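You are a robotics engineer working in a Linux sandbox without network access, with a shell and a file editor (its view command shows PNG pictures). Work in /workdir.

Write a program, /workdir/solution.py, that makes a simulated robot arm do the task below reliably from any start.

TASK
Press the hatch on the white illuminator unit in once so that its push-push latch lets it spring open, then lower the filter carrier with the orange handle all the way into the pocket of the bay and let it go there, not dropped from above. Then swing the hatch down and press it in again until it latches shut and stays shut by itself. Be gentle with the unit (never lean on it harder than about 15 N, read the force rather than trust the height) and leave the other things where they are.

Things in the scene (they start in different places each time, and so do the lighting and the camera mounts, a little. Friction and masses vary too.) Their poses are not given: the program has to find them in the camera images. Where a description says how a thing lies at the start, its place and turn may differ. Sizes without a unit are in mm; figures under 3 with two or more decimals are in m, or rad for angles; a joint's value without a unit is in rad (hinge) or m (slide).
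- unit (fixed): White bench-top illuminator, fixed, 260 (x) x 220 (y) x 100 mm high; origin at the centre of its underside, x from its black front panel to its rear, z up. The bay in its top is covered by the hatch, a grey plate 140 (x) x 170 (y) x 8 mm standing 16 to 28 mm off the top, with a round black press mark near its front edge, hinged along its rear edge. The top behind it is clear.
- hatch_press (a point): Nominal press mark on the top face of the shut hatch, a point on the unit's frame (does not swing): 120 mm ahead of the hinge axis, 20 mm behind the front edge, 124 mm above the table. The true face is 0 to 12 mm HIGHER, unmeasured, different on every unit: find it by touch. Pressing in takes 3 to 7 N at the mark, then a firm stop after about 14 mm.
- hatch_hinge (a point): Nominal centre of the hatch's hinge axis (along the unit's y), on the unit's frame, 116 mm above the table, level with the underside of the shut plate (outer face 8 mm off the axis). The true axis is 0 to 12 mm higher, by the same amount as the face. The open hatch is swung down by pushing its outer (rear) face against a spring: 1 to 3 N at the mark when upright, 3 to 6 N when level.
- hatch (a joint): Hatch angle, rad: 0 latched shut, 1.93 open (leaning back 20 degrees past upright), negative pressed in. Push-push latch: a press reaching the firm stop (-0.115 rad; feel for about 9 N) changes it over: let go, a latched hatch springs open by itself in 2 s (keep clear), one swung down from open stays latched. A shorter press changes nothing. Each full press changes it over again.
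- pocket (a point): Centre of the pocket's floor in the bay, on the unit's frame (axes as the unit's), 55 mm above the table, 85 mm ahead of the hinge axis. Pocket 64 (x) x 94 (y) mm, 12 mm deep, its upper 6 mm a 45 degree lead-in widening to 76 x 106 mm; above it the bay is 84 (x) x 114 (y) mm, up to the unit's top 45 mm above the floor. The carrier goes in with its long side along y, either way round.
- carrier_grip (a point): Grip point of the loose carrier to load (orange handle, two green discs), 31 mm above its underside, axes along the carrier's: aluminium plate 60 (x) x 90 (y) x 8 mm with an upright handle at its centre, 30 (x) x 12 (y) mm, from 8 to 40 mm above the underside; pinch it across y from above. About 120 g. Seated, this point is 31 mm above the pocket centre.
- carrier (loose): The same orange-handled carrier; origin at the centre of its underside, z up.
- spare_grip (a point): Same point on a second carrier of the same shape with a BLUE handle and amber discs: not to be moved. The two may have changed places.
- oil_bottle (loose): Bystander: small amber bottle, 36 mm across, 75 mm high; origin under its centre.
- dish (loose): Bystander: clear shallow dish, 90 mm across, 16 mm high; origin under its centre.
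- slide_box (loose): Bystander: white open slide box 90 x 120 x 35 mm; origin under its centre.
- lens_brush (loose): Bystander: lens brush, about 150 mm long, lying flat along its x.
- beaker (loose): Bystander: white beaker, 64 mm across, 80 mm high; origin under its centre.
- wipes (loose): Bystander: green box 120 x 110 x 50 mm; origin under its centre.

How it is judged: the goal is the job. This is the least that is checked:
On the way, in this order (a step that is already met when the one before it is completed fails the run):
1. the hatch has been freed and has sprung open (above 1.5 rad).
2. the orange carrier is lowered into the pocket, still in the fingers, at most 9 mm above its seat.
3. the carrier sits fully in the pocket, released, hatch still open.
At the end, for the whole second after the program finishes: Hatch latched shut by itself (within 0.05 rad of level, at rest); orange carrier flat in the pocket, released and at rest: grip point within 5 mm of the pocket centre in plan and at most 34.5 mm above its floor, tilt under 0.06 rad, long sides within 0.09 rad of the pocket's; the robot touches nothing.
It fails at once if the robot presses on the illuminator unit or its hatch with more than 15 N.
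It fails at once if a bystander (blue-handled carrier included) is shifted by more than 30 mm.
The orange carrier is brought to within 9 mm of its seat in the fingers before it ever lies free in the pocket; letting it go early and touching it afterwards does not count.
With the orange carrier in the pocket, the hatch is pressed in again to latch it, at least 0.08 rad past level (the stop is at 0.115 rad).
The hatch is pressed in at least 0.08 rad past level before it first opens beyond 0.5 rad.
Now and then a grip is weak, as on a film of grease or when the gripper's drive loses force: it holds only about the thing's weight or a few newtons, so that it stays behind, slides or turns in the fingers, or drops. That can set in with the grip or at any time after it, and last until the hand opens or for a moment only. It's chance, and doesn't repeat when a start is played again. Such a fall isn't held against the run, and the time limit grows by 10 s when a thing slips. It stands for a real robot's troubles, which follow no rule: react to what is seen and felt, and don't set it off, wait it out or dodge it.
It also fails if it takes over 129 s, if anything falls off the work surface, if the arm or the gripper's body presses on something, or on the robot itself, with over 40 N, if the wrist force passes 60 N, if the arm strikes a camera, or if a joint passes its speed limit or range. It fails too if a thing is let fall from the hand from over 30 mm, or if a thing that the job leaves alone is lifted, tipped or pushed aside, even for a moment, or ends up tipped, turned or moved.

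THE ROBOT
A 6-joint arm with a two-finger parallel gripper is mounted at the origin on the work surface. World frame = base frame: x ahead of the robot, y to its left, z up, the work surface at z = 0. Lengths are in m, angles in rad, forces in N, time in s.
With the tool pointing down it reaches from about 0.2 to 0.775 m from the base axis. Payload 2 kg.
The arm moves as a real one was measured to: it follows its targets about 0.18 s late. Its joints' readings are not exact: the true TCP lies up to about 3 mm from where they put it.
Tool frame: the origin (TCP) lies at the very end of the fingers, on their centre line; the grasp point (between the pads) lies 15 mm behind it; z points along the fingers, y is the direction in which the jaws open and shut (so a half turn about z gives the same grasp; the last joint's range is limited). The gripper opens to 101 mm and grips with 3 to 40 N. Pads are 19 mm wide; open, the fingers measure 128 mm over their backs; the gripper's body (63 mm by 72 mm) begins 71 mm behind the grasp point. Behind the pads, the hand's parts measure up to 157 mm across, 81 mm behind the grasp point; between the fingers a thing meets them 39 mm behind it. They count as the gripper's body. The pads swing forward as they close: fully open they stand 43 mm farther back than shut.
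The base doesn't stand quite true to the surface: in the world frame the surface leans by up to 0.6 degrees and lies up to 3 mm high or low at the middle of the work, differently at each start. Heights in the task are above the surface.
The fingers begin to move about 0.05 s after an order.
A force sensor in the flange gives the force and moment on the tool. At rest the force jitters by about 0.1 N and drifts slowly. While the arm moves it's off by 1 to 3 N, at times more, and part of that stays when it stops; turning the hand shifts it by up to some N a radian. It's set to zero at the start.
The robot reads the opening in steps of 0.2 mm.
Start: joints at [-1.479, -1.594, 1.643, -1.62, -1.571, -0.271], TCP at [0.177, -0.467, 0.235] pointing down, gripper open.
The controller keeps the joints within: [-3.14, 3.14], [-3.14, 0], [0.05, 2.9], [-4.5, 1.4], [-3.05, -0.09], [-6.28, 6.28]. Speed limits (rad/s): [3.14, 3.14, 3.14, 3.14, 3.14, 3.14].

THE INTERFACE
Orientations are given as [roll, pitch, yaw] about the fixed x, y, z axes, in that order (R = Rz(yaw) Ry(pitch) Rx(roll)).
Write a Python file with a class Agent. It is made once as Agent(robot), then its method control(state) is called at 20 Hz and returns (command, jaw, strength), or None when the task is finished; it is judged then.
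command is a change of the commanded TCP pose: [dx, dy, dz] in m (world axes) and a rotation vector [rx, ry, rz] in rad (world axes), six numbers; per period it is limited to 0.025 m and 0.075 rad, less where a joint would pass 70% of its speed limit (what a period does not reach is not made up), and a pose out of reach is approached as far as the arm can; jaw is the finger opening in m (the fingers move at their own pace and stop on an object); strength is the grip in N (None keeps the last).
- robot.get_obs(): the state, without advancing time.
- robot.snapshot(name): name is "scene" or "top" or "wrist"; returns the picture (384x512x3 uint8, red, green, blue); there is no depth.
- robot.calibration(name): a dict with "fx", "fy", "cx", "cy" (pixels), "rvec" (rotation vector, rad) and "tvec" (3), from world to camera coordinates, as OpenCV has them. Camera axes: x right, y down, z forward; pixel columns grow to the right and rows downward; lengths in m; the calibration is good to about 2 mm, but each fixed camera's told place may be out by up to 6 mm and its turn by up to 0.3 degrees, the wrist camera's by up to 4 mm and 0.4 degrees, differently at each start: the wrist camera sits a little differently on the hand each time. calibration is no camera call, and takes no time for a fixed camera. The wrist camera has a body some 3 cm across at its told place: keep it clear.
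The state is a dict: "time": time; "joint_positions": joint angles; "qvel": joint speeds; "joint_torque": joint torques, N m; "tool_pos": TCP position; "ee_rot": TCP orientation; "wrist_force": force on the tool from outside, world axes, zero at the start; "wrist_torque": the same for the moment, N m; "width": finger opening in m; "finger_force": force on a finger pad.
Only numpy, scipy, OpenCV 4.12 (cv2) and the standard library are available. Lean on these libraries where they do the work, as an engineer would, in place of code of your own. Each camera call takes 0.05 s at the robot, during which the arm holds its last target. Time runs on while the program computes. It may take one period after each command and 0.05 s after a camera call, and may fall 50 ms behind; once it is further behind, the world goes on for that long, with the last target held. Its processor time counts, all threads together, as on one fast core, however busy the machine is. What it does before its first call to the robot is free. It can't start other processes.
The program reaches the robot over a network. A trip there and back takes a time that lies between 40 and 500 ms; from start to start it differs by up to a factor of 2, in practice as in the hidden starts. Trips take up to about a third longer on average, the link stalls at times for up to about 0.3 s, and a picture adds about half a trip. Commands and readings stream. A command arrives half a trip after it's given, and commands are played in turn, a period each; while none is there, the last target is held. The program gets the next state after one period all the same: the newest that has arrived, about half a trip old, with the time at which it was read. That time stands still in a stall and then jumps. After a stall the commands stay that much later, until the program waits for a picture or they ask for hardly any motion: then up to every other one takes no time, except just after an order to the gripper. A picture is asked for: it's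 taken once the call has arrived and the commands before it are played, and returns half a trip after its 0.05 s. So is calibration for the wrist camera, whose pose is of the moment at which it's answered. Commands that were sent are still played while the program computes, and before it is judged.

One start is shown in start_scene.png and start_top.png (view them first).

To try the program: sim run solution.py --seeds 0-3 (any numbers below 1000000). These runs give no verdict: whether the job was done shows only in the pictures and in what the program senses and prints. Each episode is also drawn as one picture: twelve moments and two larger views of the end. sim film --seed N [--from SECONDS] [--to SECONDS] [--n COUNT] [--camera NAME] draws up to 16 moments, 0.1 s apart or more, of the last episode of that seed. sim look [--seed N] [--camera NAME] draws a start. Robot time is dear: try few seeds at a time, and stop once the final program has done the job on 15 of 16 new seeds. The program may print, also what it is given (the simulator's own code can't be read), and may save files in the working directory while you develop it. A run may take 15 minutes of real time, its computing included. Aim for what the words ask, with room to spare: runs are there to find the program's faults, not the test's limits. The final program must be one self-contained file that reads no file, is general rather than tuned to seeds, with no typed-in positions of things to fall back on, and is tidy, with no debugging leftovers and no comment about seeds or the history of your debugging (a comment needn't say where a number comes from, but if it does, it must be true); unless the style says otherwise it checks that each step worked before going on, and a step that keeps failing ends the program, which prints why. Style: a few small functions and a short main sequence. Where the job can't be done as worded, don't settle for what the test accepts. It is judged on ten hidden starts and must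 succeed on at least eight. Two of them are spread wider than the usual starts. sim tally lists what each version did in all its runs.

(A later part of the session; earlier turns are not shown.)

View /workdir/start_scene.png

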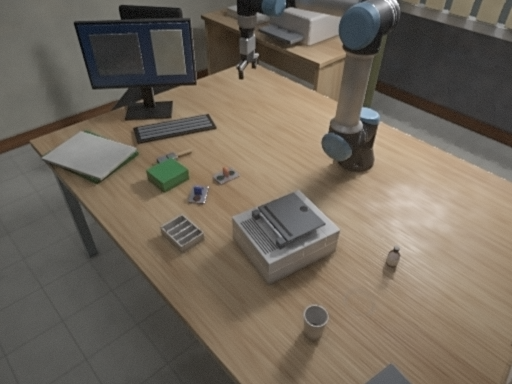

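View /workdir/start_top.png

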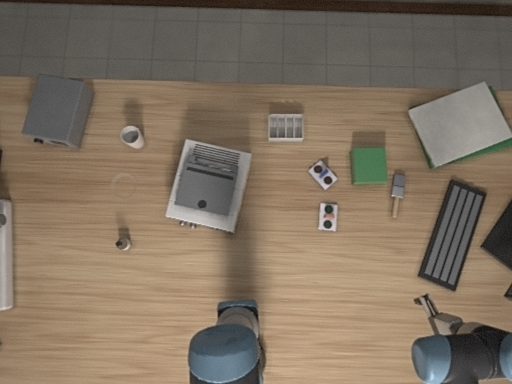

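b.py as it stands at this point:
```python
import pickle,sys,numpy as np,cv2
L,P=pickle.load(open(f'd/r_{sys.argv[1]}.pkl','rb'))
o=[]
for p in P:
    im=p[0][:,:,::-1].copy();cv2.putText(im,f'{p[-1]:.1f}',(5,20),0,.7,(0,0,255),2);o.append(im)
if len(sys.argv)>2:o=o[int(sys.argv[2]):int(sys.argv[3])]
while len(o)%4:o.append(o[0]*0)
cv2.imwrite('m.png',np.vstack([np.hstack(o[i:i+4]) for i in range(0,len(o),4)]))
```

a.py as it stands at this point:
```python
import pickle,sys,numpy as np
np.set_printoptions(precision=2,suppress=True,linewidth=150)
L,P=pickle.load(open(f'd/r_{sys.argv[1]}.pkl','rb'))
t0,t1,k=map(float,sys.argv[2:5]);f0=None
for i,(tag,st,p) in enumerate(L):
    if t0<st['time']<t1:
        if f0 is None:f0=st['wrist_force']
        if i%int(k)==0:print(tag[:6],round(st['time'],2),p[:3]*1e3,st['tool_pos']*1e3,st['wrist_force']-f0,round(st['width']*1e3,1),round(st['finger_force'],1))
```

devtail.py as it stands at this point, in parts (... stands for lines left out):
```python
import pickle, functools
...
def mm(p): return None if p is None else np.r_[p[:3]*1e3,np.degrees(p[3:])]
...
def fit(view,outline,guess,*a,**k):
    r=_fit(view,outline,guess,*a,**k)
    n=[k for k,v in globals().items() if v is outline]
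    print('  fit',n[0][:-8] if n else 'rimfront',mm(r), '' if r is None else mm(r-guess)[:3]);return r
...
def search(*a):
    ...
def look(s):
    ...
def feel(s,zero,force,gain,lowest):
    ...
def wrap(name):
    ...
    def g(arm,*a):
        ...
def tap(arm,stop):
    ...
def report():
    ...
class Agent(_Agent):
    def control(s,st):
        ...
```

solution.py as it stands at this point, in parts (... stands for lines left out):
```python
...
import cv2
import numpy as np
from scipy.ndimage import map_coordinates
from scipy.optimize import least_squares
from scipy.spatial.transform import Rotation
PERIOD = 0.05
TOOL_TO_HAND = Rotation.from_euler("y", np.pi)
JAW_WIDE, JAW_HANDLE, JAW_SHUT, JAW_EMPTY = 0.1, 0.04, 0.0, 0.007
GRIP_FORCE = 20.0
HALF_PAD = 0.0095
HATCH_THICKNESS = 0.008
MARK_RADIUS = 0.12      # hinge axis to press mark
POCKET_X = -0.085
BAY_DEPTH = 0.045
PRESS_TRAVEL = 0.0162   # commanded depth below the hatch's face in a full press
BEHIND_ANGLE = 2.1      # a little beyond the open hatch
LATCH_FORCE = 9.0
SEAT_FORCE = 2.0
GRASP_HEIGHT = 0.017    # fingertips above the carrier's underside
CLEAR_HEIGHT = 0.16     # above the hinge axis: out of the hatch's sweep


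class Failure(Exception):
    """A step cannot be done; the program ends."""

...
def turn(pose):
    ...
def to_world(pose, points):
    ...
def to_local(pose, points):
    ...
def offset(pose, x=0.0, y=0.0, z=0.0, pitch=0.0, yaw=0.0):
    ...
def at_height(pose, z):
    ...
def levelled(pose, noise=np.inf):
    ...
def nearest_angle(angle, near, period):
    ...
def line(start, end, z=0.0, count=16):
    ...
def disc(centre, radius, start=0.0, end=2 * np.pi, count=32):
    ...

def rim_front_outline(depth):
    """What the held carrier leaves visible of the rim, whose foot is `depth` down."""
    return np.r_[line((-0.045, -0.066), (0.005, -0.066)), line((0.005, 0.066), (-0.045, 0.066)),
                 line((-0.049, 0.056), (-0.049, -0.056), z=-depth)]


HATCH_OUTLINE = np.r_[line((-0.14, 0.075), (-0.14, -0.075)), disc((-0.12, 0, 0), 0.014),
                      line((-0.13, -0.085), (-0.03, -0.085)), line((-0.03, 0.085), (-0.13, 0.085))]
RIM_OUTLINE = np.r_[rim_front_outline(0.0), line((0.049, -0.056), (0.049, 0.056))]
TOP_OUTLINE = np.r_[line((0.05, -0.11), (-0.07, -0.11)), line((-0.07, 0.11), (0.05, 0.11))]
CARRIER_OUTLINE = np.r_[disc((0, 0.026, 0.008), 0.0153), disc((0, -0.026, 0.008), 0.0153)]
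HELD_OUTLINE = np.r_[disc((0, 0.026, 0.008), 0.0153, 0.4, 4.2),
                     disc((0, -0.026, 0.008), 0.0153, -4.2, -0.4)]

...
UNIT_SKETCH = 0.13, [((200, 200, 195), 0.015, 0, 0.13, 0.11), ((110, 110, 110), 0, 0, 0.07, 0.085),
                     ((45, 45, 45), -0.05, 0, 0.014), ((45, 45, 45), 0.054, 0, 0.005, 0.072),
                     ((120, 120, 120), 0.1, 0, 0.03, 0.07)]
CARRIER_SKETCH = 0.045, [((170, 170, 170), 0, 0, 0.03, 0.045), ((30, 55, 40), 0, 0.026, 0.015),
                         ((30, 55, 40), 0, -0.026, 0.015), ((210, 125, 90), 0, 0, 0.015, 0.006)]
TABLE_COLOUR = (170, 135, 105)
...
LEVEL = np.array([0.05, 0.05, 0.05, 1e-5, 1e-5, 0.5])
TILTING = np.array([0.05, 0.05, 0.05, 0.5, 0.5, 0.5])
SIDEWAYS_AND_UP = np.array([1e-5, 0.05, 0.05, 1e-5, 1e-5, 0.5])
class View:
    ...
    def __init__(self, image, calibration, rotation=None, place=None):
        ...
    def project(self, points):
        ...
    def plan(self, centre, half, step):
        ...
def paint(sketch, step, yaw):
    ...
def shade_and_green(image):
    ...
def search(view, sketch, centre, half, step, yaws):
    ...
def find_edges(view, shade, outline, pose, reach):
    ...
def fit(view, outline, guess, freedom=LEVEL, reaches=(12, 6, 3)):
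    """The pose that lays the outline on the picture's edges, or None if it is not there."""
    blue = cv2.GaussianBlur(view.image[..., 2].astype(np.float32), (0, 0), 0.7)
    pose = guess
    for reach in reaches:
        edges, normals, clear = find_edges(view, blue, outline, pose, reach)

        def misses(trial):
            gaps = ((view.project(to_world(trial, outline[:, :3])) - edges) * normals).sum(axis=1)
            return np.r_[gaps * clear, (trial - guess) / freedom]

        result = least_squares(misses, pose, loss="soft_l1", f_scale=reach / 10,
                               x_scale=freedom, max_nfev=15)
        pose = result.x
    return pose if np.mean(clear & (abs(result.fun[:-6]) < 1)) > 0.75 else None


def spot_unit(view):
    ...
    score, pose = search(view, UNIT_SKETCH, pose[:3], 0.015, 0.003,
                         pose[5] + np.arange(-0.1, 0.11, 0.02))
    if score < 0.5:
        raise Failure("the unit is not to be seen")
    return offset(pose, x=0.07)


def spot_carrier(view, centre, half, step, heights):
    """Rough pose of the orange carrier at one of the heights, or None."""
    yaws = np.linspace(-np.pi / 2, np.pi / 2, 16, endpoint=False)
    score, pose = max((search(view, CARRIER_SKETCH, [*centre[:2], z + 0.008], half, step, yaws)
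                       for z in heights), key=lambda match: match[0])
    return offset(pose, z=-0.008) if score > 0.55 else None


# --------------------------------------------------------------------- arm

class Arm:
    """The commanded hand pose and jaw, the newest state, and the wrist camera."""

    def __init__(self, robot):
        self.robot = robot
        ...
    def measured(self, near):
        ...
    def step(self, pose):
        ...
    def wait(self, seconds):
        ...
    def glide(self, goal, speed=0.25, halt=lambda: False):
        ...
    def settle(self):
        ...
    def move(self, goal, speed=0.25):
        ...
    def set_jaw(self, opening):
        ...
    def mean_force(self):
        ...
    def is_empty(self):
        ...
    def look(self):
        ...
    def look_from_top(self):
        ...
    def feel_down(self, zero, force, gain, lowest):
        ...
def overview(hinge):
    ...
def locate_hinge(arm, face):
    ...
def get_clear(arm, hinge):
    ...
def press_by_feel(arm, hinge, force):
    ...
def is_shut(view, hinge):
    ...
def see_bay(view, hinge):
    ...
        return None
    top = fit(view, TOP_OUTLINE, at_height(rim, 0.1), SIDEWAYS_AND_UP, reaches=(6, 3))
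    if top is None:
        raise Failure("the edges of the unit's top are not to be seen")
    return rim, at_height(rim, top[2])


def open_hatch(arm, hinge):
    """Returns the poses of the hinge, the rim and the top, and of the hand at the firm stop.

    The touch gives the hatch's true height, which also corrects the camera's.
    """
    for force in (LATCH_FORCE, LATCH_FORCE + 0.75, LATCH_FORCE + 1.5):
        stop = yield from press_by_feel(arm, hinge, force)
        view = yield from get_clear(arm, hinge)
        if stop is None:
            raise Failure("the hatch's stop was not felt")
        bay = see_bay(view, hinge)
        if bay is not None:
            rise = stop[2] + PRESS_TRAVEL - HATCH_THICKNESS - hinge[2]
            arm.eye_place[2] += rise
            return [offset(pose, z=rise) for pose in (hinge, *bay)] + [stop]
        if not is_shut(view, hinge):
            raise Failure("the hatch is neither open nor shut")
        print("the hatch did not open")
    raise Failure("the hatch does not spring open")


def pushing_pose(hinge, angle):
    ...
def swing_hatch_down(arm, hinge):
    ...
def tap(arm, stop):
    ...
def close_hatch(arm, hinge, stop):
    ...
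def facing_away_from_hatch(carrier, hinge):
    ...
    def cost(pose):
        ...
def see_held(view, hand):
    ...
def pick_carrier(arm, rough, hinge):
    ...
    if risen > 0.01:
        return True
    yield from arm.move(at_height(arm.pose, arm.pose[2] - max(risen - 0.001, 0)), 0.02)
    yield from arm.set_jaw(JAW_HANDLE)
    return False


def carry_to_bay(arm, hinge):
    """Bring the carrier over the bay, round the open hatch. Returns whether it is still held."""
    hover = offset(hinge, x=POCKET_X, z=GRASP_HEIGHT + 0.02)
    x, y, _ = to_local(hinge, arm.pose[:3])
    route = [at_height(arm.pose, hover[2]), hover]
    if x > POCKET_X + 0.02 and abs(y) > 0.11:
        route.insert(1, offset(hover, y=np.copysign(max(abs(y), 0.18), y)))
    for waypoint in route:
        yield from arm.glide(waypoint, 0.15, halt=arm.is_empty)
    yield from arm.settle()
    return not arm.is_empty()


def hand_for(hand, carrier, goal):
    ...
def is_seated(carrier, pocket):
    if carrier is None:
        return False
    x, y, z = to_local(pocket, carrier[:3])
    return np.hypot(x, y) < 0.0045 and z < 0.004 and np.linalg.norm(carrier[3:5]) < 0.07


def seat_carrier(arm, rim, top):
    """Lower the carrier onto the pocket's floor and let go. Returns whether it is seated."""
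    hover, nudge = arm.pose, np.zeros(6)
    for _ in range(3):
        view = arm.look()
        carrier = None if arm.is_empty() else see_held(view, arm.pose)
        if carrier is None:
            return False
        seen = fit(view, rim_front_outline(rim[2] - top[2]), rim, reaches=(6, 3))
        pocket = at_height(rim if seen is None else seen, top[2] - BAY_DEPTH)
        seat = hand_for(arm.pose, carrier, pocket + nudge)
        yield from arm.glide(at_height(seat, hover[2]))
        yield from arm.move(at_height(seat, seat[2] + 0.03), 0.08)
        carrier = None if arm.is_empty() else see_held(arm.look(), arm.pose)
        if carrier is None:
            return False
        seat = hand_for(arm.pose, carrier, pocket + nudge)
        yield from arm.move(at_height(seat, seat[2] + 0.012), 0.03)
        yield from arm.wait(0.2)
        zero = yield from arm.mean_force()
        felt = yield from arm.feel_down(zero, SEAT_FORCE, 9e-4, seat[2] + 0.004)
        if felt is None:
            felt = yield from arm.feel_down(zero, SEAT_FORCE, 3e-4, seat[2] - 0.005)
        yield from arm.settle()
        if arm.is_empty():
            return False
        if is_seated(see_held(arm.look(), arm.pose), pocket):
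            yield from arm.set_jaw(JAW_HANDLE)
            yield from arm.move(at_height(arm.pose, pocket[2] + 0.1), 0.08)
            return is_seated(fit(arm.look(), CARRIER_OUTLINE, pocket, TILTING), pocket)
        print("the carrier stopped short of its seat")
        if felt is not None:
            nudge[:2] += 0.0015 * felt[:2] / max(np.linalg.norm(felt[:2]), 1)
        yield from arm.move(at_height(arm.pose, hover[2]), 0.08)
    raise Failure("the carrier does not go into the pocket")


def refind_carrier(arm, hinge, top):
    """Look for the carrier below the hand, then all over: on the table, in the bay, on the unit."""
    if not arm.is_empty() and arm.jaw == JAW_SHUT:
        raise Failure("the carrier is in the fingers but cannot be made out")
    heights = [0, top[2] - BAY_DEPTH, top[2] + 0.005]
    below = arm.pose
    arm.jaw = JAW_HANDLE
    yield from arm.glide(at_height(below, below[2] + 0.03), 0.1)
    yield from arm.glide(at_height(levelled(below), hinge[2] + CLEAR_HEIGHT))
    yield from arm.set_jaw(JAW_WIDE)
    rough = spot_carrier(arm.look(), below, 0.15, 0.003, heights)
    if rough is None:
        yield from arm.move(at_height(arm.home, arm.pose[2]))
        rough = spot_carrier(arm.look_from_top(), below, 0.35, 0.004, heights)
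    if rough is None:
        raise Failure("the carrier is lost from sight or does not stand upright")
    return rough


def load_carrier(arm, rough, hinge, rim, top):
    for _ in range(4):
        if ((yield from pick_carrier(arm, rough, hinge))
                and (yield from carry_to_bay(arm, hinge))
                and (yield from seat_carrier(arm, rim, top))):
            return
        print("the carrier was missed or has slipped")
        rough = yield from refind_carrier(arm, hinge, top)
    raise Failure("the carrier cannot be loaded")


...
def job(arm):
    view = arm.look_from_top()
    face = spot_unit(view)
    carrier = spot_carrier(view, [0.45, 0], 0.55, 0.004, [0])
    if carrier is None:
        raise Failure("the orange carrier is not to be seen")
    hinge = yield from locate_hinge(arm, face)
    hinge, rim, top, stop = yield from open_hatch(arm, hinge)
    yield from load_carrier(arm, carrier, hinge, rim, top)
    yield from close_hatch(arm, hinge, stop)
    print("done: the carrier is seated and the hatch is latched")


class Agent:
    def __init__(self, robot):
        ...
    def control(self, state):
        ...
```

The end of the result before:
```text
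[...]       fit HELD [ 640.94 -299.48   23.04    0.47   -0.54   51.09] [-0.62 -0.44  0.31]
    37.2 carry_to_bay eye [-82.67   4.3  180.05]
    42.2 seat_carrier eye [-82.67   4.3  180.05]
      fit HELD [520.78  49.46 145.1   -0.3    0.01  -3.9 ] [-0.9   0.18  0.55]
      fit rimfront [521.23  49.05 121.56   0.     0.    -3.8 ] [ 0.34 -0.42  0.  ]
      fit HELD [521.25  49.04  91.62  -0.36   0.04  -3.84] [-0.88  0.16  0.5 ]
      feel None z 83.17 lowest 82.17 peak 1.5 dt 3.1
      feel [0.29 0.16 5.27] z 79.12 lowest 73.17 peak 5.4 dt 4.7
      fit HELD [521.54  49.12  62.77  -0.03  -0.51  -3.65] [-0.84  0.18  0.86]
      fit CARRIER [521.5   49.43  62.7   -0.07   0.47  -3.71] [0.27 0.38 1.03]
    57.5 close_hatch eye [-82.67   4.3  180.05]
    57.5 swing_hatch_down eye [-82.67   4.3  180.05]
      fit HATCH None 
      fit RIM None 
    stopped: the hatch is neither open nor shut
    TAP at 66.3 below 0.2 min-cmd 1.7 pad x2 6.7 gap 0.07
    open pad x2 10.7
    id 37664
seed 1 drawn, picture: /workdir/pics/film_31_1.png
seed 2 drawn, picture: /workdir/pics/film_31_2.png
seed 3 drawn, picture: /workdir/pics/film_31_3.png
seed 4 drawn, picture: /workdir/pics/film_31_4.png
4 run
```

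```bash
cd /workdir; python3 b.py 37664; python3 a.py 37664 11 16.5 3 | cut -c8-;  python3 a.py 37664 24.5 28 3 | cut -c8-; python3 a.py 37664 65.5 69 2 | cut -c8-
```

View /workdir/m.png

```text
11.05 [486.72  51.68 124.52] [486.59  51.74 125.81] [0. 0. 0.] 0.0 1.6
11.19 [486.7   51.69 124.03] [486.59  51.76 125.7 ] [-0.04 -0.01  0.19] 0.0 1.7
11.34 [486.68  51.69 123.57] [486.57  51.77 125.28] [-0.41  0.18  0.66] 0.0 1.8
11.47 [486.66  51.7  123.11] [486.57  51.78 124.86] [-0.04  0.53  0.71] 0.0 1.8
11.62 [486.64  51.71 122.66] [486.56  51.78 124.4 ] [-0.07  0.36  0.35] 0.0 1.9
11.79 [486.62  51.72 122.19] [486.54  51.79 123.85] [0.56 0.26 0.55] 0.0 1.9
11.95 [486.6   51.73 121.74] [486.53  51.79 123.39] [0.6  0.19 0.68] 0.0 1.9
12.07 [486.59  51.73 121.29] [486.52  51.8  123.04] [0.88 0.37 0.57] 0.0 2.0
12.25 [486.57  51.74 120.83] [486.5   51.82 122.48] [1.2  0.8  0.22] 0.0 2.0
12.4 [486.56  51.75 120.38] [486.5   51.83 122.03] [1.19 0.52 1.08] 0.0 2.0
12.55 [486.54  51.76 119.94] [486.5   51.84 121.59] [1.36 0.61 0.53] 0.0 2.0
12.7 [486.53  51.77 119.5 ] [486.49  51.85 121.13] [0.87 0.56 1.18] 0.0 2.0
12.85 [486.51  51.78 119.08] [486.5   51.86 120.68] [1.05 0.12 0.83] 0.0 1.9
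12.98 [486.5   51.79 118.64] [486.48  51.88 120.28] [1.2  0.2  1.04] 0.0 1.9
13.14 [486.48  51.8  118.2 ] [486.48  51.88 119.82] [1.16 0.56 0.77] 0.0 1.8
13.28 [486.47  51.81 117.85] [486.5   51.91 119.5 ] [-0.19  1.    4.83] 0.0 3.7
13.44 [486.45  51.82 117.56] [486.49  51.93 119.03] [1.16 0.83 1.8 ] 0.0 2.2
13.59 [486.43  51.83 117.26] [486.51  51.92 118.68] [0.23 0.83 3.34] 0.0 3.1
13.74 [486.41  51.84 116.99] [486.5   51.92 118.29] [0.66 0.77 3.49] 0.0 3.3
13.89 [486.4   51.85 116.77] [486.52  51.93 118.05] [0.48 0.91 4.14] 0.0 3.7
14.04 [486.38  51.86 116.59] [486.52  51.94 117.78] [0.39 1.07 5.39] 0.0 4.2
14.2 [486.36  51.87 116.47] [486.53  51.94 117.54] [-0.03  0.41  5.9 ] 0.0 4.5
14.34 [486.34  51.88 116.38] [486.53  51.95 117.36] [-0.14  0.75  6.08] 0.0 4.8
14.5 [486.33  51.89 116.35] [486.54  51.96 117.18] [-0.24  0.92  6.85] 0.0 5.0
14.62 [486.33  51.89 116.35] [486.53  51.96 117.09] [-0.08  0.86  7.22] 0.0 5.1
14.8 [486.33  51.89 116.35] [486.54  51.97 116.99] [0.09 0.7  7.42] 0.0 5.3
14.95 [486.33  51.89 116.35] [486.54  51.98 116.96] [-0.08  0.7   7.52] 0.0 5.3
15.1 [486.33  51.89 116.35] [486.53  51.98 116.94] [-0.04  0.63  7.55] 0.0 5.4
15.25 [486.33  51.89 118.26] [486.53  51.98 116.94] [-0.05  0.73  7.35] 0.0 5.3
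15.39 [486.33  51.89 126.35] [486.54  51.97 116.95] [0.11 0.55 7.57] 0.0 5.3
15.55 [486.33  51.89 134.44] [486.53  51.98 116.95] [-0.01  0.55  7.45] 0.0 5.3
15.69 [485.58  51.94 136.79] [486.43  51.98 118.12] [0.37 0.13 4.01] 0.0 3.5
15.84 [475.06  52.66 142.94] [486.37  51.94 123.64] [ 1.03 -0.82  0.22] 0.0 2.0
15.98 [456.4   53.93 153.85] [486.56  51.84 130.94] [ 2.75 -1.41 -1.33] -0.0 1.7
16.13 [437.74  55.21 164.76] [486.37  51.71 135.8 ] [ 6.49 -1.89 -0.56] -0.0 1.8
16.27 [427.22  55.93 170.91] [480.76  52.17 140.03] [ 6.76 -2.04 -1.01] -0.0 1.6
16.44 [426.47  55.98 175.95] [466.44  53.15 148.49] [ 6.24 -0.74 -1.27] -0.0 1.1
24.55 [ 641.97 -299.23   24.36] [ 641.97 -299.23   24.39] [ 0.23 -0.14 -0.16] 39.9 0.0
24.72 [ 641.97 -299.23   24.36] [ 641.98 -299.23   24.36] [ 0.26 -0.12  0.01] 28.7 0.0
24.88 [ 641.97 -299.23   24.36] [ 642.12 -299.33   24.62] [ 0.09 -0.07 -0.96] 11.2 18.5
25.02 [ 641.97 -299.23   24.36] [ 642.06 -299.29   24.53] [0.1  0.12 1.26] 11.2 18.8
25.18 [ 641.97 -299.23   24.66] [ 642.05 -299.29   24.5 ] [0.31 0.26 0.84] 11.4 15.1
25.32 [ 641.97 -299.23   28.74] [ 642.06 -299.28   24.49] [0.07 0.21 0.72] 11.4 15.0
25.48 [ 641.97 -299.23   34.97] [ 642.05 -299.28   24.48] [0.49 0.19 0.87] 11.4 15.0
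25.63 [ 641.97 -299.23   39.05] [ 641.91 -299.19   24.68] [ 0.35  0.41 -1.59] 11.4 14.7
25.78 [ 641.97 -299.23   39.36] [ 641.86 -299.14   27.39] [-0.01 -0.13 -1.2 ] 11.4 13.3
25.93 [ 641.97 -299.23   39.36] [ 641.9  -299.17   32.39] [ 0.1  -0.06 -1.15] 11.2 12.9
26.06 [ 641.97 -299.23   39.36] [ 641.95 -299.21   36.69] [ 0.34  0.02 -1.93] 11.2 12.9
26.7 [ 641.97 -299.23   39.35] [ 641.92 -299.2    39.25] [ 0.36 -0.27 -2.32] 11.0 12.9
26.83 [ 641.97 -299.23   39.32] [ 641.92 -299.18   39.24] [ 0.29 -0.21 -2.26] 11.0 12.9
27.0 [ 641.97 -299.23   39.3 ] [ 641.92 -299.2    39.25] [ 0.53 -0.22 -2.09] 11.0 13.0
27.15 [ 641.97 -299.23   39.3 ] [ 641.92 -299.19   39.23] [ 0.31 -0.21 -1.9 ] 11.0 13.0
27.29 [ 641.97 -299.23   39.3 ] [ 641.92 -299.2    39.24] [ 0.3  -0.11 -1.7 ] 11.0 13.0
27.45 [ 641.97 -299.23   39.3 ] [ 641.92 -299.19   39.23] [ 0.16 -0.31 -1.24] 12.3 0.0
27.6 [ 641.97 -299.23   39.3 ] [ 641.97 -299.23   39.29] [ 0.31 -0.16 -0.85] 30.8 0.0
27.74 [ 641.97 -299.23   39.3 ] [ 641.98 -299.22   39.29] [ 0.33 -0.13 -1.16] 39.9 0.0
27.9 [ 641.97 -299.23   39.3 ] [ 641.97 -299.23   39.3 ] [ 0.34 -0.29 -0.94] 39.9 0.0
65.53 [486.85  51.66 133.32] [490.06  51.78 148.37] [0. 0. 0.] 0.0 2.3
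65.62 [486.78  51.67 132.64] [489.28  51.83 144.85] [0.29 0.21 0.2 ] 0.0 2.3
65.73 [486.77  51.67 132.55] [488.61  51.88 141.15] [-1.11  0.08  0.87] 0.0 2.3
65.83 [486.77  51.67 132.55] [488.08  51.91 138.29] [-0.16  0.04  0.79] 0.0 2.2
65.93 [486.77  51.67 132.55] [487.73  51.92 136.06] [-1.31  0.6   1.02] 0.0 2.2
66.03 [486.77  51.67 132.55] [487.5   51.93 134.48] [-0.81  0.39  1.32] 0.0 2.2
66.12 [486.77  51.67 132.55] [487.38  51.93 133.63] [-0.5  -0.44  1.23] 0.0 2.1
66.22 [486.77  51.67 132.55] [487.33  51.93 133.24] [-0.54  0.08  1.23] 0.0 2.1
66.33 [486.71  51.7  130.53] [487.31  51.94 133.07] [-0.69  0.19  1.18] 0.0 2.1
66.43 [486.6   51.75 126.48] [487.31  51.93 133.04] [-0.36  0.06  1.26] 0.0 2.1
66.53 [486.49  51.81 122.43] [487.3   51.93 133.02] [-0.48  0.1   1.33] 0.0 2.1
66.62 [486.39  51.86 118.38] [487.31  51.93 133.02] [-0.62  0.19  1.17] 0.0 2.1
66.72 [486.33  51.89 116.35] [487.31  51.95 132.69] [-1.59  0.21  1.53] 0.0 2.2
66.83 [486.33  51.89 116.35] [487.21  52.   130.51] [-2.46  0.23  2.49] 0.0 2.5
66.92 [486.33  51.89 132.35] [487.    52.1  127.08] [-2.44  0.52  2.51] 0.0 2.8
67.03 [486.33  51.89 140.35] [486.89  52.19 122.98] [-3.4   0.24  2.27] 0.0 2.9
67.12 [486.33  51.89 140.35] [486.9   52.23 119.75] [-2.11  0.77  2.4 ] 0.0 2.7
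67.23 [486.33  51.89 140.35] [486.9   52.28 118.  ] [-0.87  0.37  2.28] 0.0 3.4
67.33 [485.58  51.94 140.79] [486.48  52.17 122.44] [-2.65 -0.65 -2.48] 0.0 1.2
67.42 [479.8   52.33 144.17] [486.51  51.91 130.68] [-3.59 -1.98 -4.91] 0.0 0.0
67.5 [469.39  53.05 150.26] [486.58  51.86 136.2 ] [-3.08 -2.23 -3.79] -0.0 0.0
67.61 [456.4   53.93 157.85] [486.45  51.86 139.08] [-3.43 -2.84 -3.23] -0.0 0.0
67.72 [443.41  54.82 165.45] [486.21  51.87 140.08] [-2.89 -2.65 -3.72] -0.0 0.0
67.83 [433.    55.53 171.53] [483.88  52.01 141.56] [-2.81 -2.56 -4.42] -0.0 0.0
67.93 [427.22  55.93 174.91] [477.82  52.44 145.09] [-2.47 -2.56 -4.78] -0.0 0.0
68.03 [426.47  55.98 176.55] [469.12  53.02 150.37] [-3.47 -2.33 -4.74] -0.0 0.0
68.12 [426.47  55.98 185.78] [457.46  53.81 157.37] [-3.68 -2.65 -3.83] -0.0 0.0
68.23 [426.47  55.98 202.65] [444.74  54.69 164.96] [-2.79 -2.77 -3.7 ] -0.0 0.0
68.33 [426.47  55.98 224.25] [435.37  55.34 170.49] [-3.94 -2.65 -2.98] -0.0 0.0
68.42 [426.47  55.98 246.82] [430.21  55.72 173.67] [-3.3  -2.39 -2.92] -0.0 0.0
68.53 [426.47  55.98 266.49] [427.67  55.91 177.94] [-3.4  -2.1  -4.49] -0.0 0.0
68.63 [426.47  55.98 279.83] [426.81  55.96 188.49] [-4.07 -2.04 -4.9 ] -0.0 0.0
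68.73 [426.47  55.98 284.55] [426.77  55.94 204.45] [-3.29 -2.28 -4.39] -0.0 0.0
68.83 [426.47  55.98 284.55] [426.95  55.89 224.46] [-3.49 -2.82 -5.08] -0.0 0.0
68.93 [426.47  55.98 284.55] [427.07  55.87 245.28] [-3.3  -2.1  -3.24] -0.0 0.0
```

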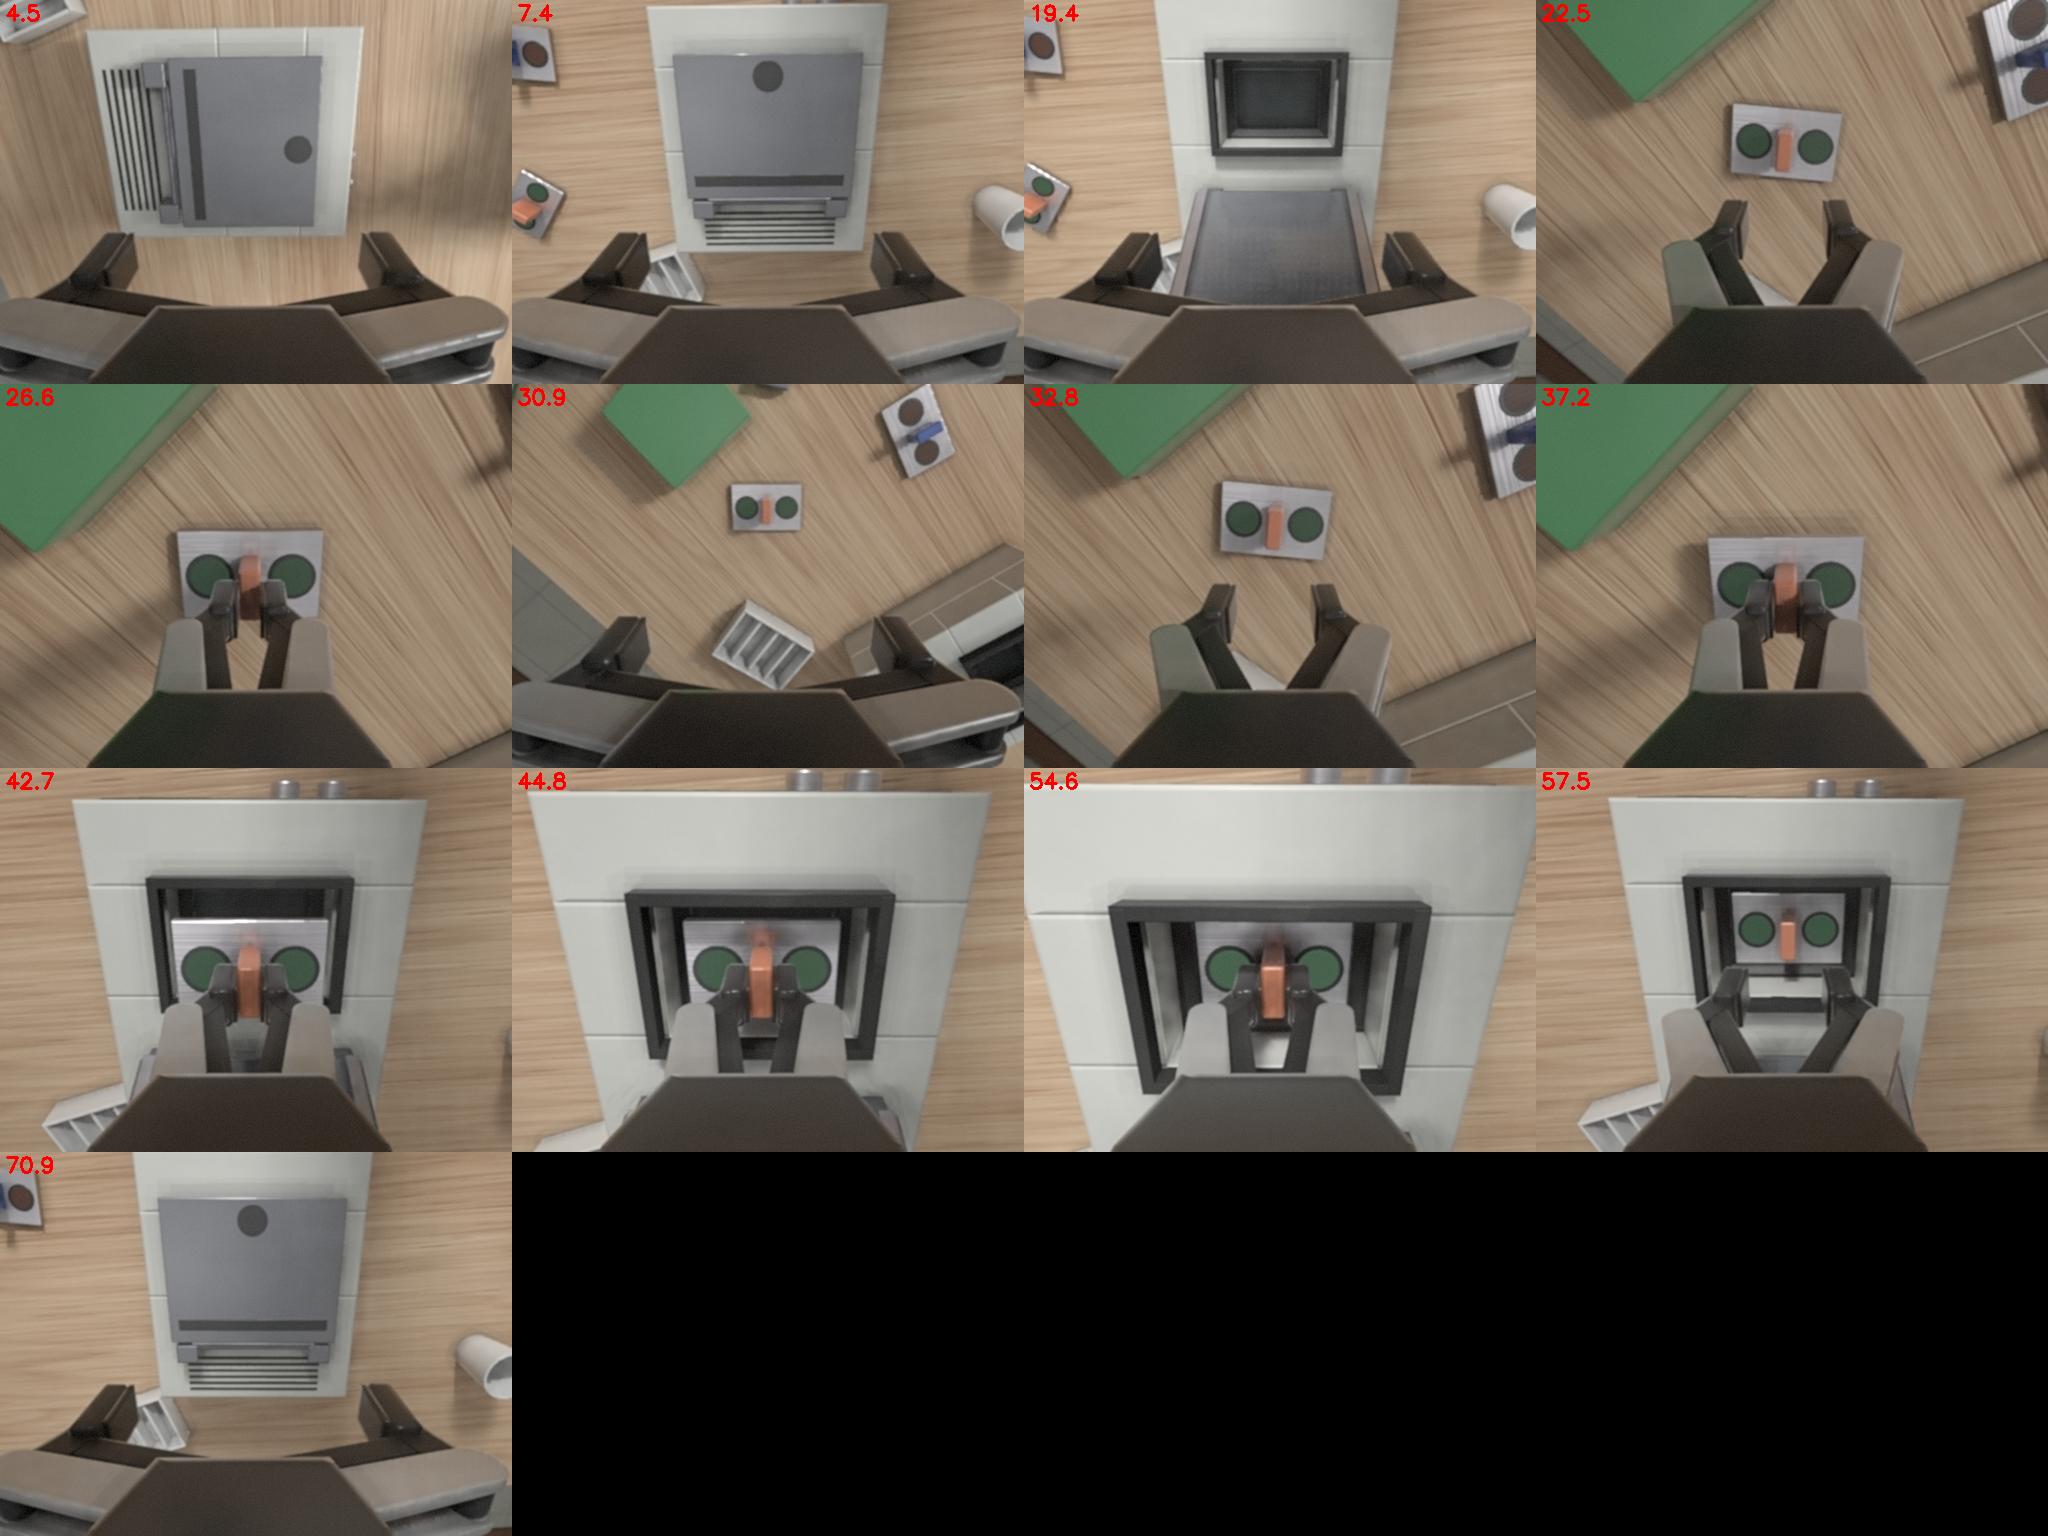

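```bash
cd /workdir; cat > f.py <<'E'
import pickle,sys,numpy as np,cv2
import solution as S
from solution import *
np.set_printoptions(precision=1,suppress=True,linewidth=170)
def V(p):
    K=p[1];return View(p[0],dict(fx=K[0,0],fy=K[1,1],cx=K[0,2],cy=K[1,2]),Rotation.from_rotvec(p[2]),p[3])
L,P=pickle.load(open('d/r_37664.pkl','rb'))
o=[]
for p in (P[1],P[-1]):
  v=V(p);g=offset(p[4],x=.05,z=-.152);print(g*1e3)
  for ch in (2,0):
    sh=cv2.GaussianBlur(v.image[...,ch].astype(np.float32),(0,0),.7)
    e,n,c=find_edges(v,sh,HATCH_OUTLINE,g,12)
    print(((e-v.project(to_world(g,HATCH_OUTLINE[:,:3])))*n).sum(1))
    im=cv2.resize(v.image[:250,130:390,::-1],None,fx=3,fy=3)
    for q,k in zip(e,c):cv2.circle(im,(int((q[0]-130+.5)*3),int((q[1]+.5)*3)),2,(0,255,0) if k else (0,0,255),-1)
    o.append(im)
cv2.imwrite('m.png',np.vstack([np.hstack(o[:2]),np.hstack(o[2:])]))
E
python3 f.py
```

View /workdir/m.png

```text
[599.8  39.4 128.    0.    0.  -80. ]
[-6.9 -7.4 -7.2 -8.  -7.8 -7.7 -7.6 -7.8 -8.6 -9.4 -9.5 -8.8 -8.6 -8.6 -7.8 -8.2  5.1  5.7  6.1  5.9  5.5  4.5  3.8  2.6  1.3 -0.1 -1.3 -2.8 -4.2 -5.4 -6.7 -7.4 -7.5
 -7.5 -7.4 -7.4 -7.1 10.4 -5.8 -5.  -4.2 -3.1 -1.8 -0.7  0.5  1.9  3.2  4.4 -3.4 -3.2 -3.4 -3.5 -3.6 -3.5 -3.5 -3.6 -3.8 -3.6 -3.7 -3.9 -4.  -4.1 -4.  -4.3  6.   2.9
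  2.6  2.6  2.8  2.7  2.6  2.7  2.2  2.4  2.9  2.4  2.4  2.4  1.8  1.8]
[-6.8 -7.3 -7.1 -7.9 -7.6 -7.6 -7.5 -7.8 -8.5 -9.3 -9.5 -8.7 -8.5 -8.5 -7.8 -8.2  5.1  5.7  6.1  5.9  5.5  4.5  3.8  2.7  1.3 -0.1 -1.3 -2.8 -4.2 -5.4 -6.7 -7.4 -7.5
 -7.5 -7.4 -7.4 -7.1 10.4 -5.8 -5.  -4.2 -3.1 -1.8 -0.7  0.5  1.9  3.2  4.4 -3.4 -3.2 -3.4 -3.6 -3.6 -3.6 -3.6 -3.7 -3.8 -3.7 -3.7 -3.9 -4.  -4.1 -4.1 -4.4  5.8  2.9
  2.6  2.6  2.7  2.6  2.5  2.7  2.2  2.3  2.8  2.3  2.4  2.3  1.8  1.8]
[606.5  43.5 132.6   0.   -0.  -68.2]
[-0.4 -0.2 -0.7 -1.2 -1.4 -1.7 -1.8 -1.9 -2.1 -2.  -2.  -1.9 -1.8 -1.6 -1.4 -1.1 -0.9 -1.  -1.  -1.  -1.  -0.7 -0.6 -0.5 -0.3 -0.2  0.   0.1  0.3  0.4  7.3  5.7  5.3
  5.7  7.2 10.   0.4  0.4  0.2  0.1 -0.2 -0.2 -0.5 -0.6 -0.8 -0.8 -0.9 -1.   0.2 -0.  -0.2  0.1  0.1  0.1  0.1  0.1  0.1 -0.1  0.   0.1  0.1  0.  -0.1 -0.2 -0.1 -0.1
  0.2 -0.2  0.   0.3 -0.3  0.6  1.7  0.3  0.8  0.1  0.1  0.1  0.1 -0.2]
[-0.4 -0.2 -0.6 -1.1 -1.3 -1.6 -1.8 -1.9 -2.  -2.  -2.  -1.9 -1.7 -1.5 -1.3 -1.  -0.9 -1.  -1.  -1.  -0.9 -0.7 -0.6 -0.5 -0.2 -0.2  0.   0.1  0.3  0.4  7.3  5.8  5.3
  5.7  7.2 10.   0.4  0.4  0.2  0.1 -0.2 -0.2 -0.5 -0.6 -0.8 -0.8 -0.9 -1.   0.2 -0.  -0.2  0.   0.1  0.1  0.1  0.1  0.1 -0.1 -0.   0.   0.1 -0.  -0.1 -0.2 -0.2 -0.2
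  0.1 -0.2  0.   0.2 -0.4  0.6  0.7  0.3  0.7  0.1  0.   0.1  0.1 -0.3]
```

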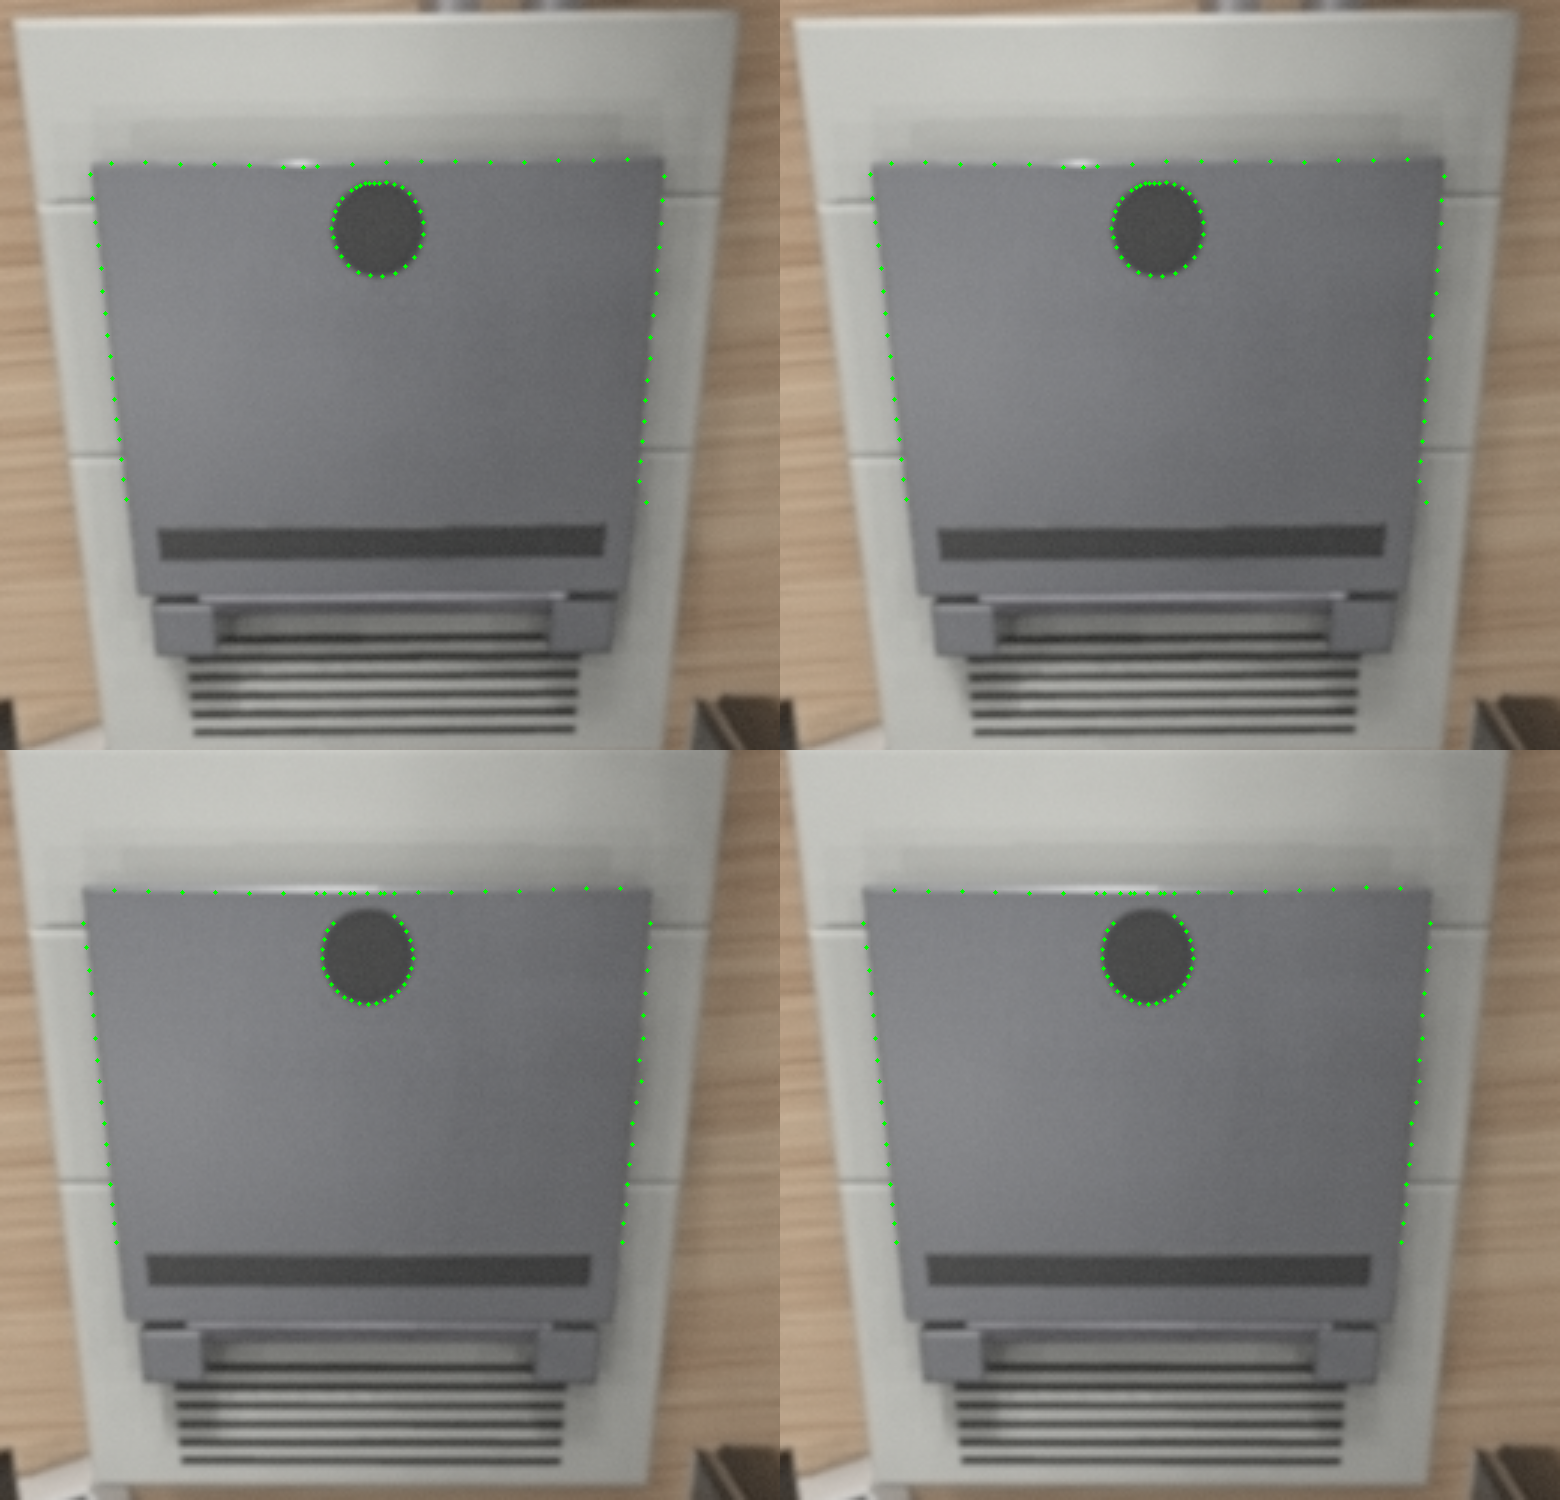

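```bash
cd /workdir; python3 - <<'E'
s=open('solution.py').read()
def rep(a,b):
    global s
    assert s.count(a)==1,a
    s=s.replace(a,b)
rep('''HATCH_OUTLINE = np.r_[line((-0.14, 0.075), (-0.14, -0.075)), disc((-0.12, 0, 0), 0.014),
''','''HATCH_OUTLINE = np.r_[disc((-0.12, 0, 0), 0.014, -2.1, 2.1, count=24),
                      line((-0.14, 0.075), (-0.14, -0.075), count=10),
                      line((-0.025, 0.06), (-0.025, -0.06), count=10),
''')
rep('''    return pose if np.mean(clear & (abs(result.fun[:-6]) < 1)) > 0.75 else None''','''    agreement = np.mean(clear & (abs(result.fun[:-6]) < 1.2))
    return pose if agreement > 0.7 else None''')
a=s.index("def spot_carrier");b=s.index("# --------------------------------------------------------------------- arm")
s=s[:a]+'''def spot_carrier(view, centre, half, step, heights, plausible=lambda pose: True):
    """Rough pose of the orange carrier at one of the heights, or None."""
    yaws = np.linspace(-np.pi / 2, np.pi / 2, 16, endpoint=False)
    matches = [search(view, CARRIER_SKETCH, [*centre[:2], z + 0.008], half, step, yaws)
               for z in heights]
    for score, pose in sorted(matches, key=lambda match: -match[0]):
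        if score > 0.55 and plausible(pose):
            return offset(pose, z=-0.008)
    return None


'''+s[b:]
rep('''    heights = [0, top[2] - BAY_DEPTH, top[2] + 0.005]
    below = arm.pose
''','''    table, floor, lid = heights = 0, top[2] - BAY_DEPTH, top[2]

    def supported(pose):
        x, y, _ = to_local(top, pose[:3])
        in_bay = abs(x) < 0.03 and abs(y) < 0.04
        on_unit = -0.1 < x < 0.17 and abs(y) < 0.115
        return pose[2] > (floor if in_bay else lid if on_unit else table)

    below = arm.pose
''')
rep("0.15, 0.003, heights)","0.15, 0.003, heights, supported)")
rep("0.35, 0.004, heights)","0.35, 0.004, heights, supported)")
s=s.replace("table, floor, lid = heights = 0, top[2] - BAY_DEPTH, top[2]","table, floor, roof = heights = 0, top[2] - BAY_DEPTH, top[2]").replace("else lid if","else roof if")
rep("GRASP_HEIGHT = 0.017","GRASP_HEIGHT = 0.016")
open('solution.py','w').write(s)
s=open('devtail.py').read()
rep("mm(r-guess)[:3])","mm(r-guess)[:3],AG[0].round(2))")
rep("LOG=[];","AG=[0];LOG=[];")
open('devtail.py','w').write(s)
E
cat > mk.sh <<'E'
sed 's/^    return pose if agreement/    AG[0] = agreement\n&/' solution.py | cat - devtail.py "$@" > dev.py
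E
cat > drop.py <<'E'
_A2=Agent
class Agent(_A2):
    n=None;y=None
    def control(s,st):
        c=super().control(st)
        if c is None:return c
        if s.y is None and TAG[0]=='open_hatch' and len(LOG)>260: s.y=s.arm.pose.copy()
        if s.n is None and s.y is not None:
            d=np.linalg.norm((s.arm.pose-s.y)[:2]-[.035,0])
            if (TAG[0]=='carry_to_bay' and d<DIST and s.arm.pose[2]>.14) or TAG[0]=='seat_carrier':s.n=4;print('DROP',st['time'],d)
        if s.n:
            s.n-=1;return c[0],.02,c[2]
        return c
E
for v in "5 0.0" "6 0.09" "7 0.25"; do set -- $v; (cat drop.py; echo "DIST=$2") > x.py; sh mk.sh x.py; sim run dev.py --seeds $1 ; done
```

```text
seed 5: ran (6.05 s, 0.2 s of it while the program computed)
  peaks (forces smoothed over 0.04 s; joint_speed as a share of its limit): {'wrist_N': 0.95, 'joint_speed': 0.4}
  printed:
      search 0.75 [536.   126.   130.     0.     0.    -5.73]
      search 0.76 [536.   123.   130.     0.     0.    -6.88]
      search 0.81 [ 506. -288.    8.    0.    0.    0.]
    0.1 locate_hinge eye [-83.15   3.62 173.23]
      fit HATCH None  0.46
    stopped: the wrist camera does not find the shut hatch
    open pad x2 0
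    id 14963
seed 5 drawn, picture: /workdir/pics/film_32_5.png
1 run
seed 6: ran (41.12 s, 0.34 s of it while the program computed)
  peaks (forces smoothed over 0.04 s; joint_speed as a share of its limit): {'wrist_N': 9.93, 'joint_speed': 0.64}
  printed:
      search 0.8 [620.   108.   130.     0.     0.    -5.73]
      search 0.81 [623.   108.   130.     0.     0.    -3.44]
      search 0.78 [ 626.   -252.      8.      0.      0.    -33.75]
    0.1 locate_hinge eye [-83.16   3.62 173.23]
      fit HATCH [692.81 110.03 140.84   0.    -0.    -3.9 ] [-0.06  6.23 10.84] 0.82
      fit HATCH [693.15 110.6  140.79   0.     0.    -3.62] [ 0.28  6.8  10.79] 0.84
    7.7 open_hatch eye [-83.02   3.17 173.23]
      feel [-2.91  1.83  9.63] z 126.6 lowest 112.79 peak 10.3 dt 6.6
      fit RIM [608.14 115.71 120.89   0.     0.    -3.72] [-0.3  0.2  0.1] 1.0
      fit TOP [608.14 115.09 106.05   0.     0.    -3.64] [-0.   -0.62  6.05] 1.0
    21.6 pick_carrier eye [-83.02   3.17 174.47]
      search 0.84 [ 626.   -252.      8.      0.      0.    -33.75]
      fit CARRIER [ 624.72 -249.59    6.67    0.16    1.04  -29.76] [-1.28  2.41  6.67] 1.0
      fit HELD [ 624.84 -249.48   21.96   -0.65   -0.5   -29.95] [0.12 0.11 0.3 ] 1.0
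    28.9 carry_to_bay eye [-83.02   3.17 174.47]
    DROP 32.025 0.08988310776150443
    the carrier was missed or has slipped
    33.3 refind_carrier eye [-83.02   3.17 174.47]
      search 0.28 [656.23  88.16   8.     0.     0.     0.  ]
      search 0.28 [743.23  22.16  70.28   0.     0.    67.5 ]
      search 0.36 [581.23 -37.84 115.28   0.     0.     0.  ]
      search 0.38 [736.23 328.16   8.     0.     0.   -11.25]
      search 0.45 [ 472.23 -239.84   70.28    0.      0.    -22.5 ]
      search 0.44 [ 468.23 -231.84  115.28    0.      0.    -22.5 ]
    stopped: the carrier is lost from sight or does not stand upright
    open pad x2 9.7
    id 11250
seed 6 drawn, picture: /workdir/pics/film_33_6.png
1 run
seed 7: ran (75.02 s, 0.21 s of it while the program computed)
  peaks (forces smoothed over 0.04 s; joint_speed as a share of its limit): {'wrist_N': 10.41, 'joint_speed': 0.39}
  printed:
      search 0.75 [476.   -30.   130.     0.     0.     5.73]
      search 0.77 [479.   -30.   130.     0.     0.     3.44]
      search 0.77 [ 438.   -316.      8.      0.      0.    -11.25]
    0.1 locate_hinge eye [-83.16   3.63 173.23]
      fit HATCH [550.29 -19.34 135.24   0.    -0.     3.95] [1.42 6.46 5.24] 0.96
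      fit HATCH [549.75 -21.   134.13   0.    -0.     4.06] [0.88 4.81 4.13] 0.97
    7.2 open_hatch eye [-83.65   4.76 173.23]
      feel [-3.4   0.93 10.48] z 121.78 lowest 106.13 peak 11.2 dt 6.2
      fit RIM [464.15 -25.69 116.19   0.    -0.     3.99] [-0.26  0.23  2.07] 1.0
      fit TOP [464.15 -25.36 101.46   0.    -0.     4.09] [-0.    0.33  1.46] 1.0
    20.9 pick_carrier eye [-83.65   4.76 176.57]
      search 0.82 [ 442. -310.    8.    0.    0.    0.]
      fit CARRIER [ 440.55 -310.49    3.42    0.29    1.65   -5.3 ] [-1.45 -0.49  3.42] 1.0
      fit HELD [ 440.07 -310.61   18.9     0.15   -0.95   -5.26] [-0.47 -0.12  0.49] 1.0
    28.4 carry_to_bay eye [-83.65   4.76 176.57]
    DROP 29.7333 0.24718060678831666
    the carrier was missed or has slipped
    31.2 refind_carrier eye [-83.65   4.76 176.57]
      search 0.54 [ 449.8  -239.62    8.      0.      0.    -11.25]
      search 0.71 [ 431.8  -272.62   67.79    0.      0.    -11.25]
      search 0.62 [ 425.8  -254.62  112.79    0.      0.      0.  ]
    34.0 pick_carrier eye [-83.65   4.76 176.57]
      search 0.69 [ 429.8  -284.62   67.79    0.      0.    -11.25]
      fit CARRIER [ 441.16 -290.89    2.07   -0.22    3.13   -5.82] [ 11.36  -6.27 -57.73] 1.0
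      fit HELD [ 440.18 -290.98   19.11    0.1    -0.61   -5.78] [-0.98 -0.09  2.04] 1.0
    41.1 carry_to_bay eye [-83.65   4.76 176.57]
    44.5 seat_carrier eye [-83.65   4.76 176.57]
      fit HELD [463.49 -26.22 151.49  -0.01  -0.41   4.02] [-0.92 -0.3   2.03] 1.0
      fit rimfront [464.29 -26.35 119.43   0.    -0.     4.14] [ 0.14 -0.66 -0.1 ] 1.0
      fit HELD [464.29 -26.34  89.76  -0.05  -0.29   4.15] [-0.92 -0.29  2.  ] 1.0
      feel None z 78.86 lowest 77.8 peak 1.4 dt 3.2
      feel [-1.52 -0.49  4.71] z 75.23 lowest 68.8 peak 5.0 dt 4.0
      fit HELD [464.45 -26.38  61.3    0.59  -1.01   4.36] [-0.65 -0.22  2.31] 1.0
      fit CARRIER [464.5  -25.89  61.32   0.44   0.14   4.25] [0.21 0.46 1.52] 1.0
    59.8 close_hatch eye [-83.65   4.76 176.57]
    59.8 swing_hatch_down eye [-83.65   4.76 176.57]
      fit HATCH [549.27 -19.73 137.31   0.    -0.     4.12] [ 0.08  0.16 -0.16] 1.0
    done: the carrier is seated and the hatch is latched
    TAP at 68.8 below 0.2 min-cmd 1.6 pad x2 6.0 gap 0.08
    open pad x2 10.0
    id 75097
seed 7 drawn, picture: /workdir/pics/film_34_7.png
1 run
```

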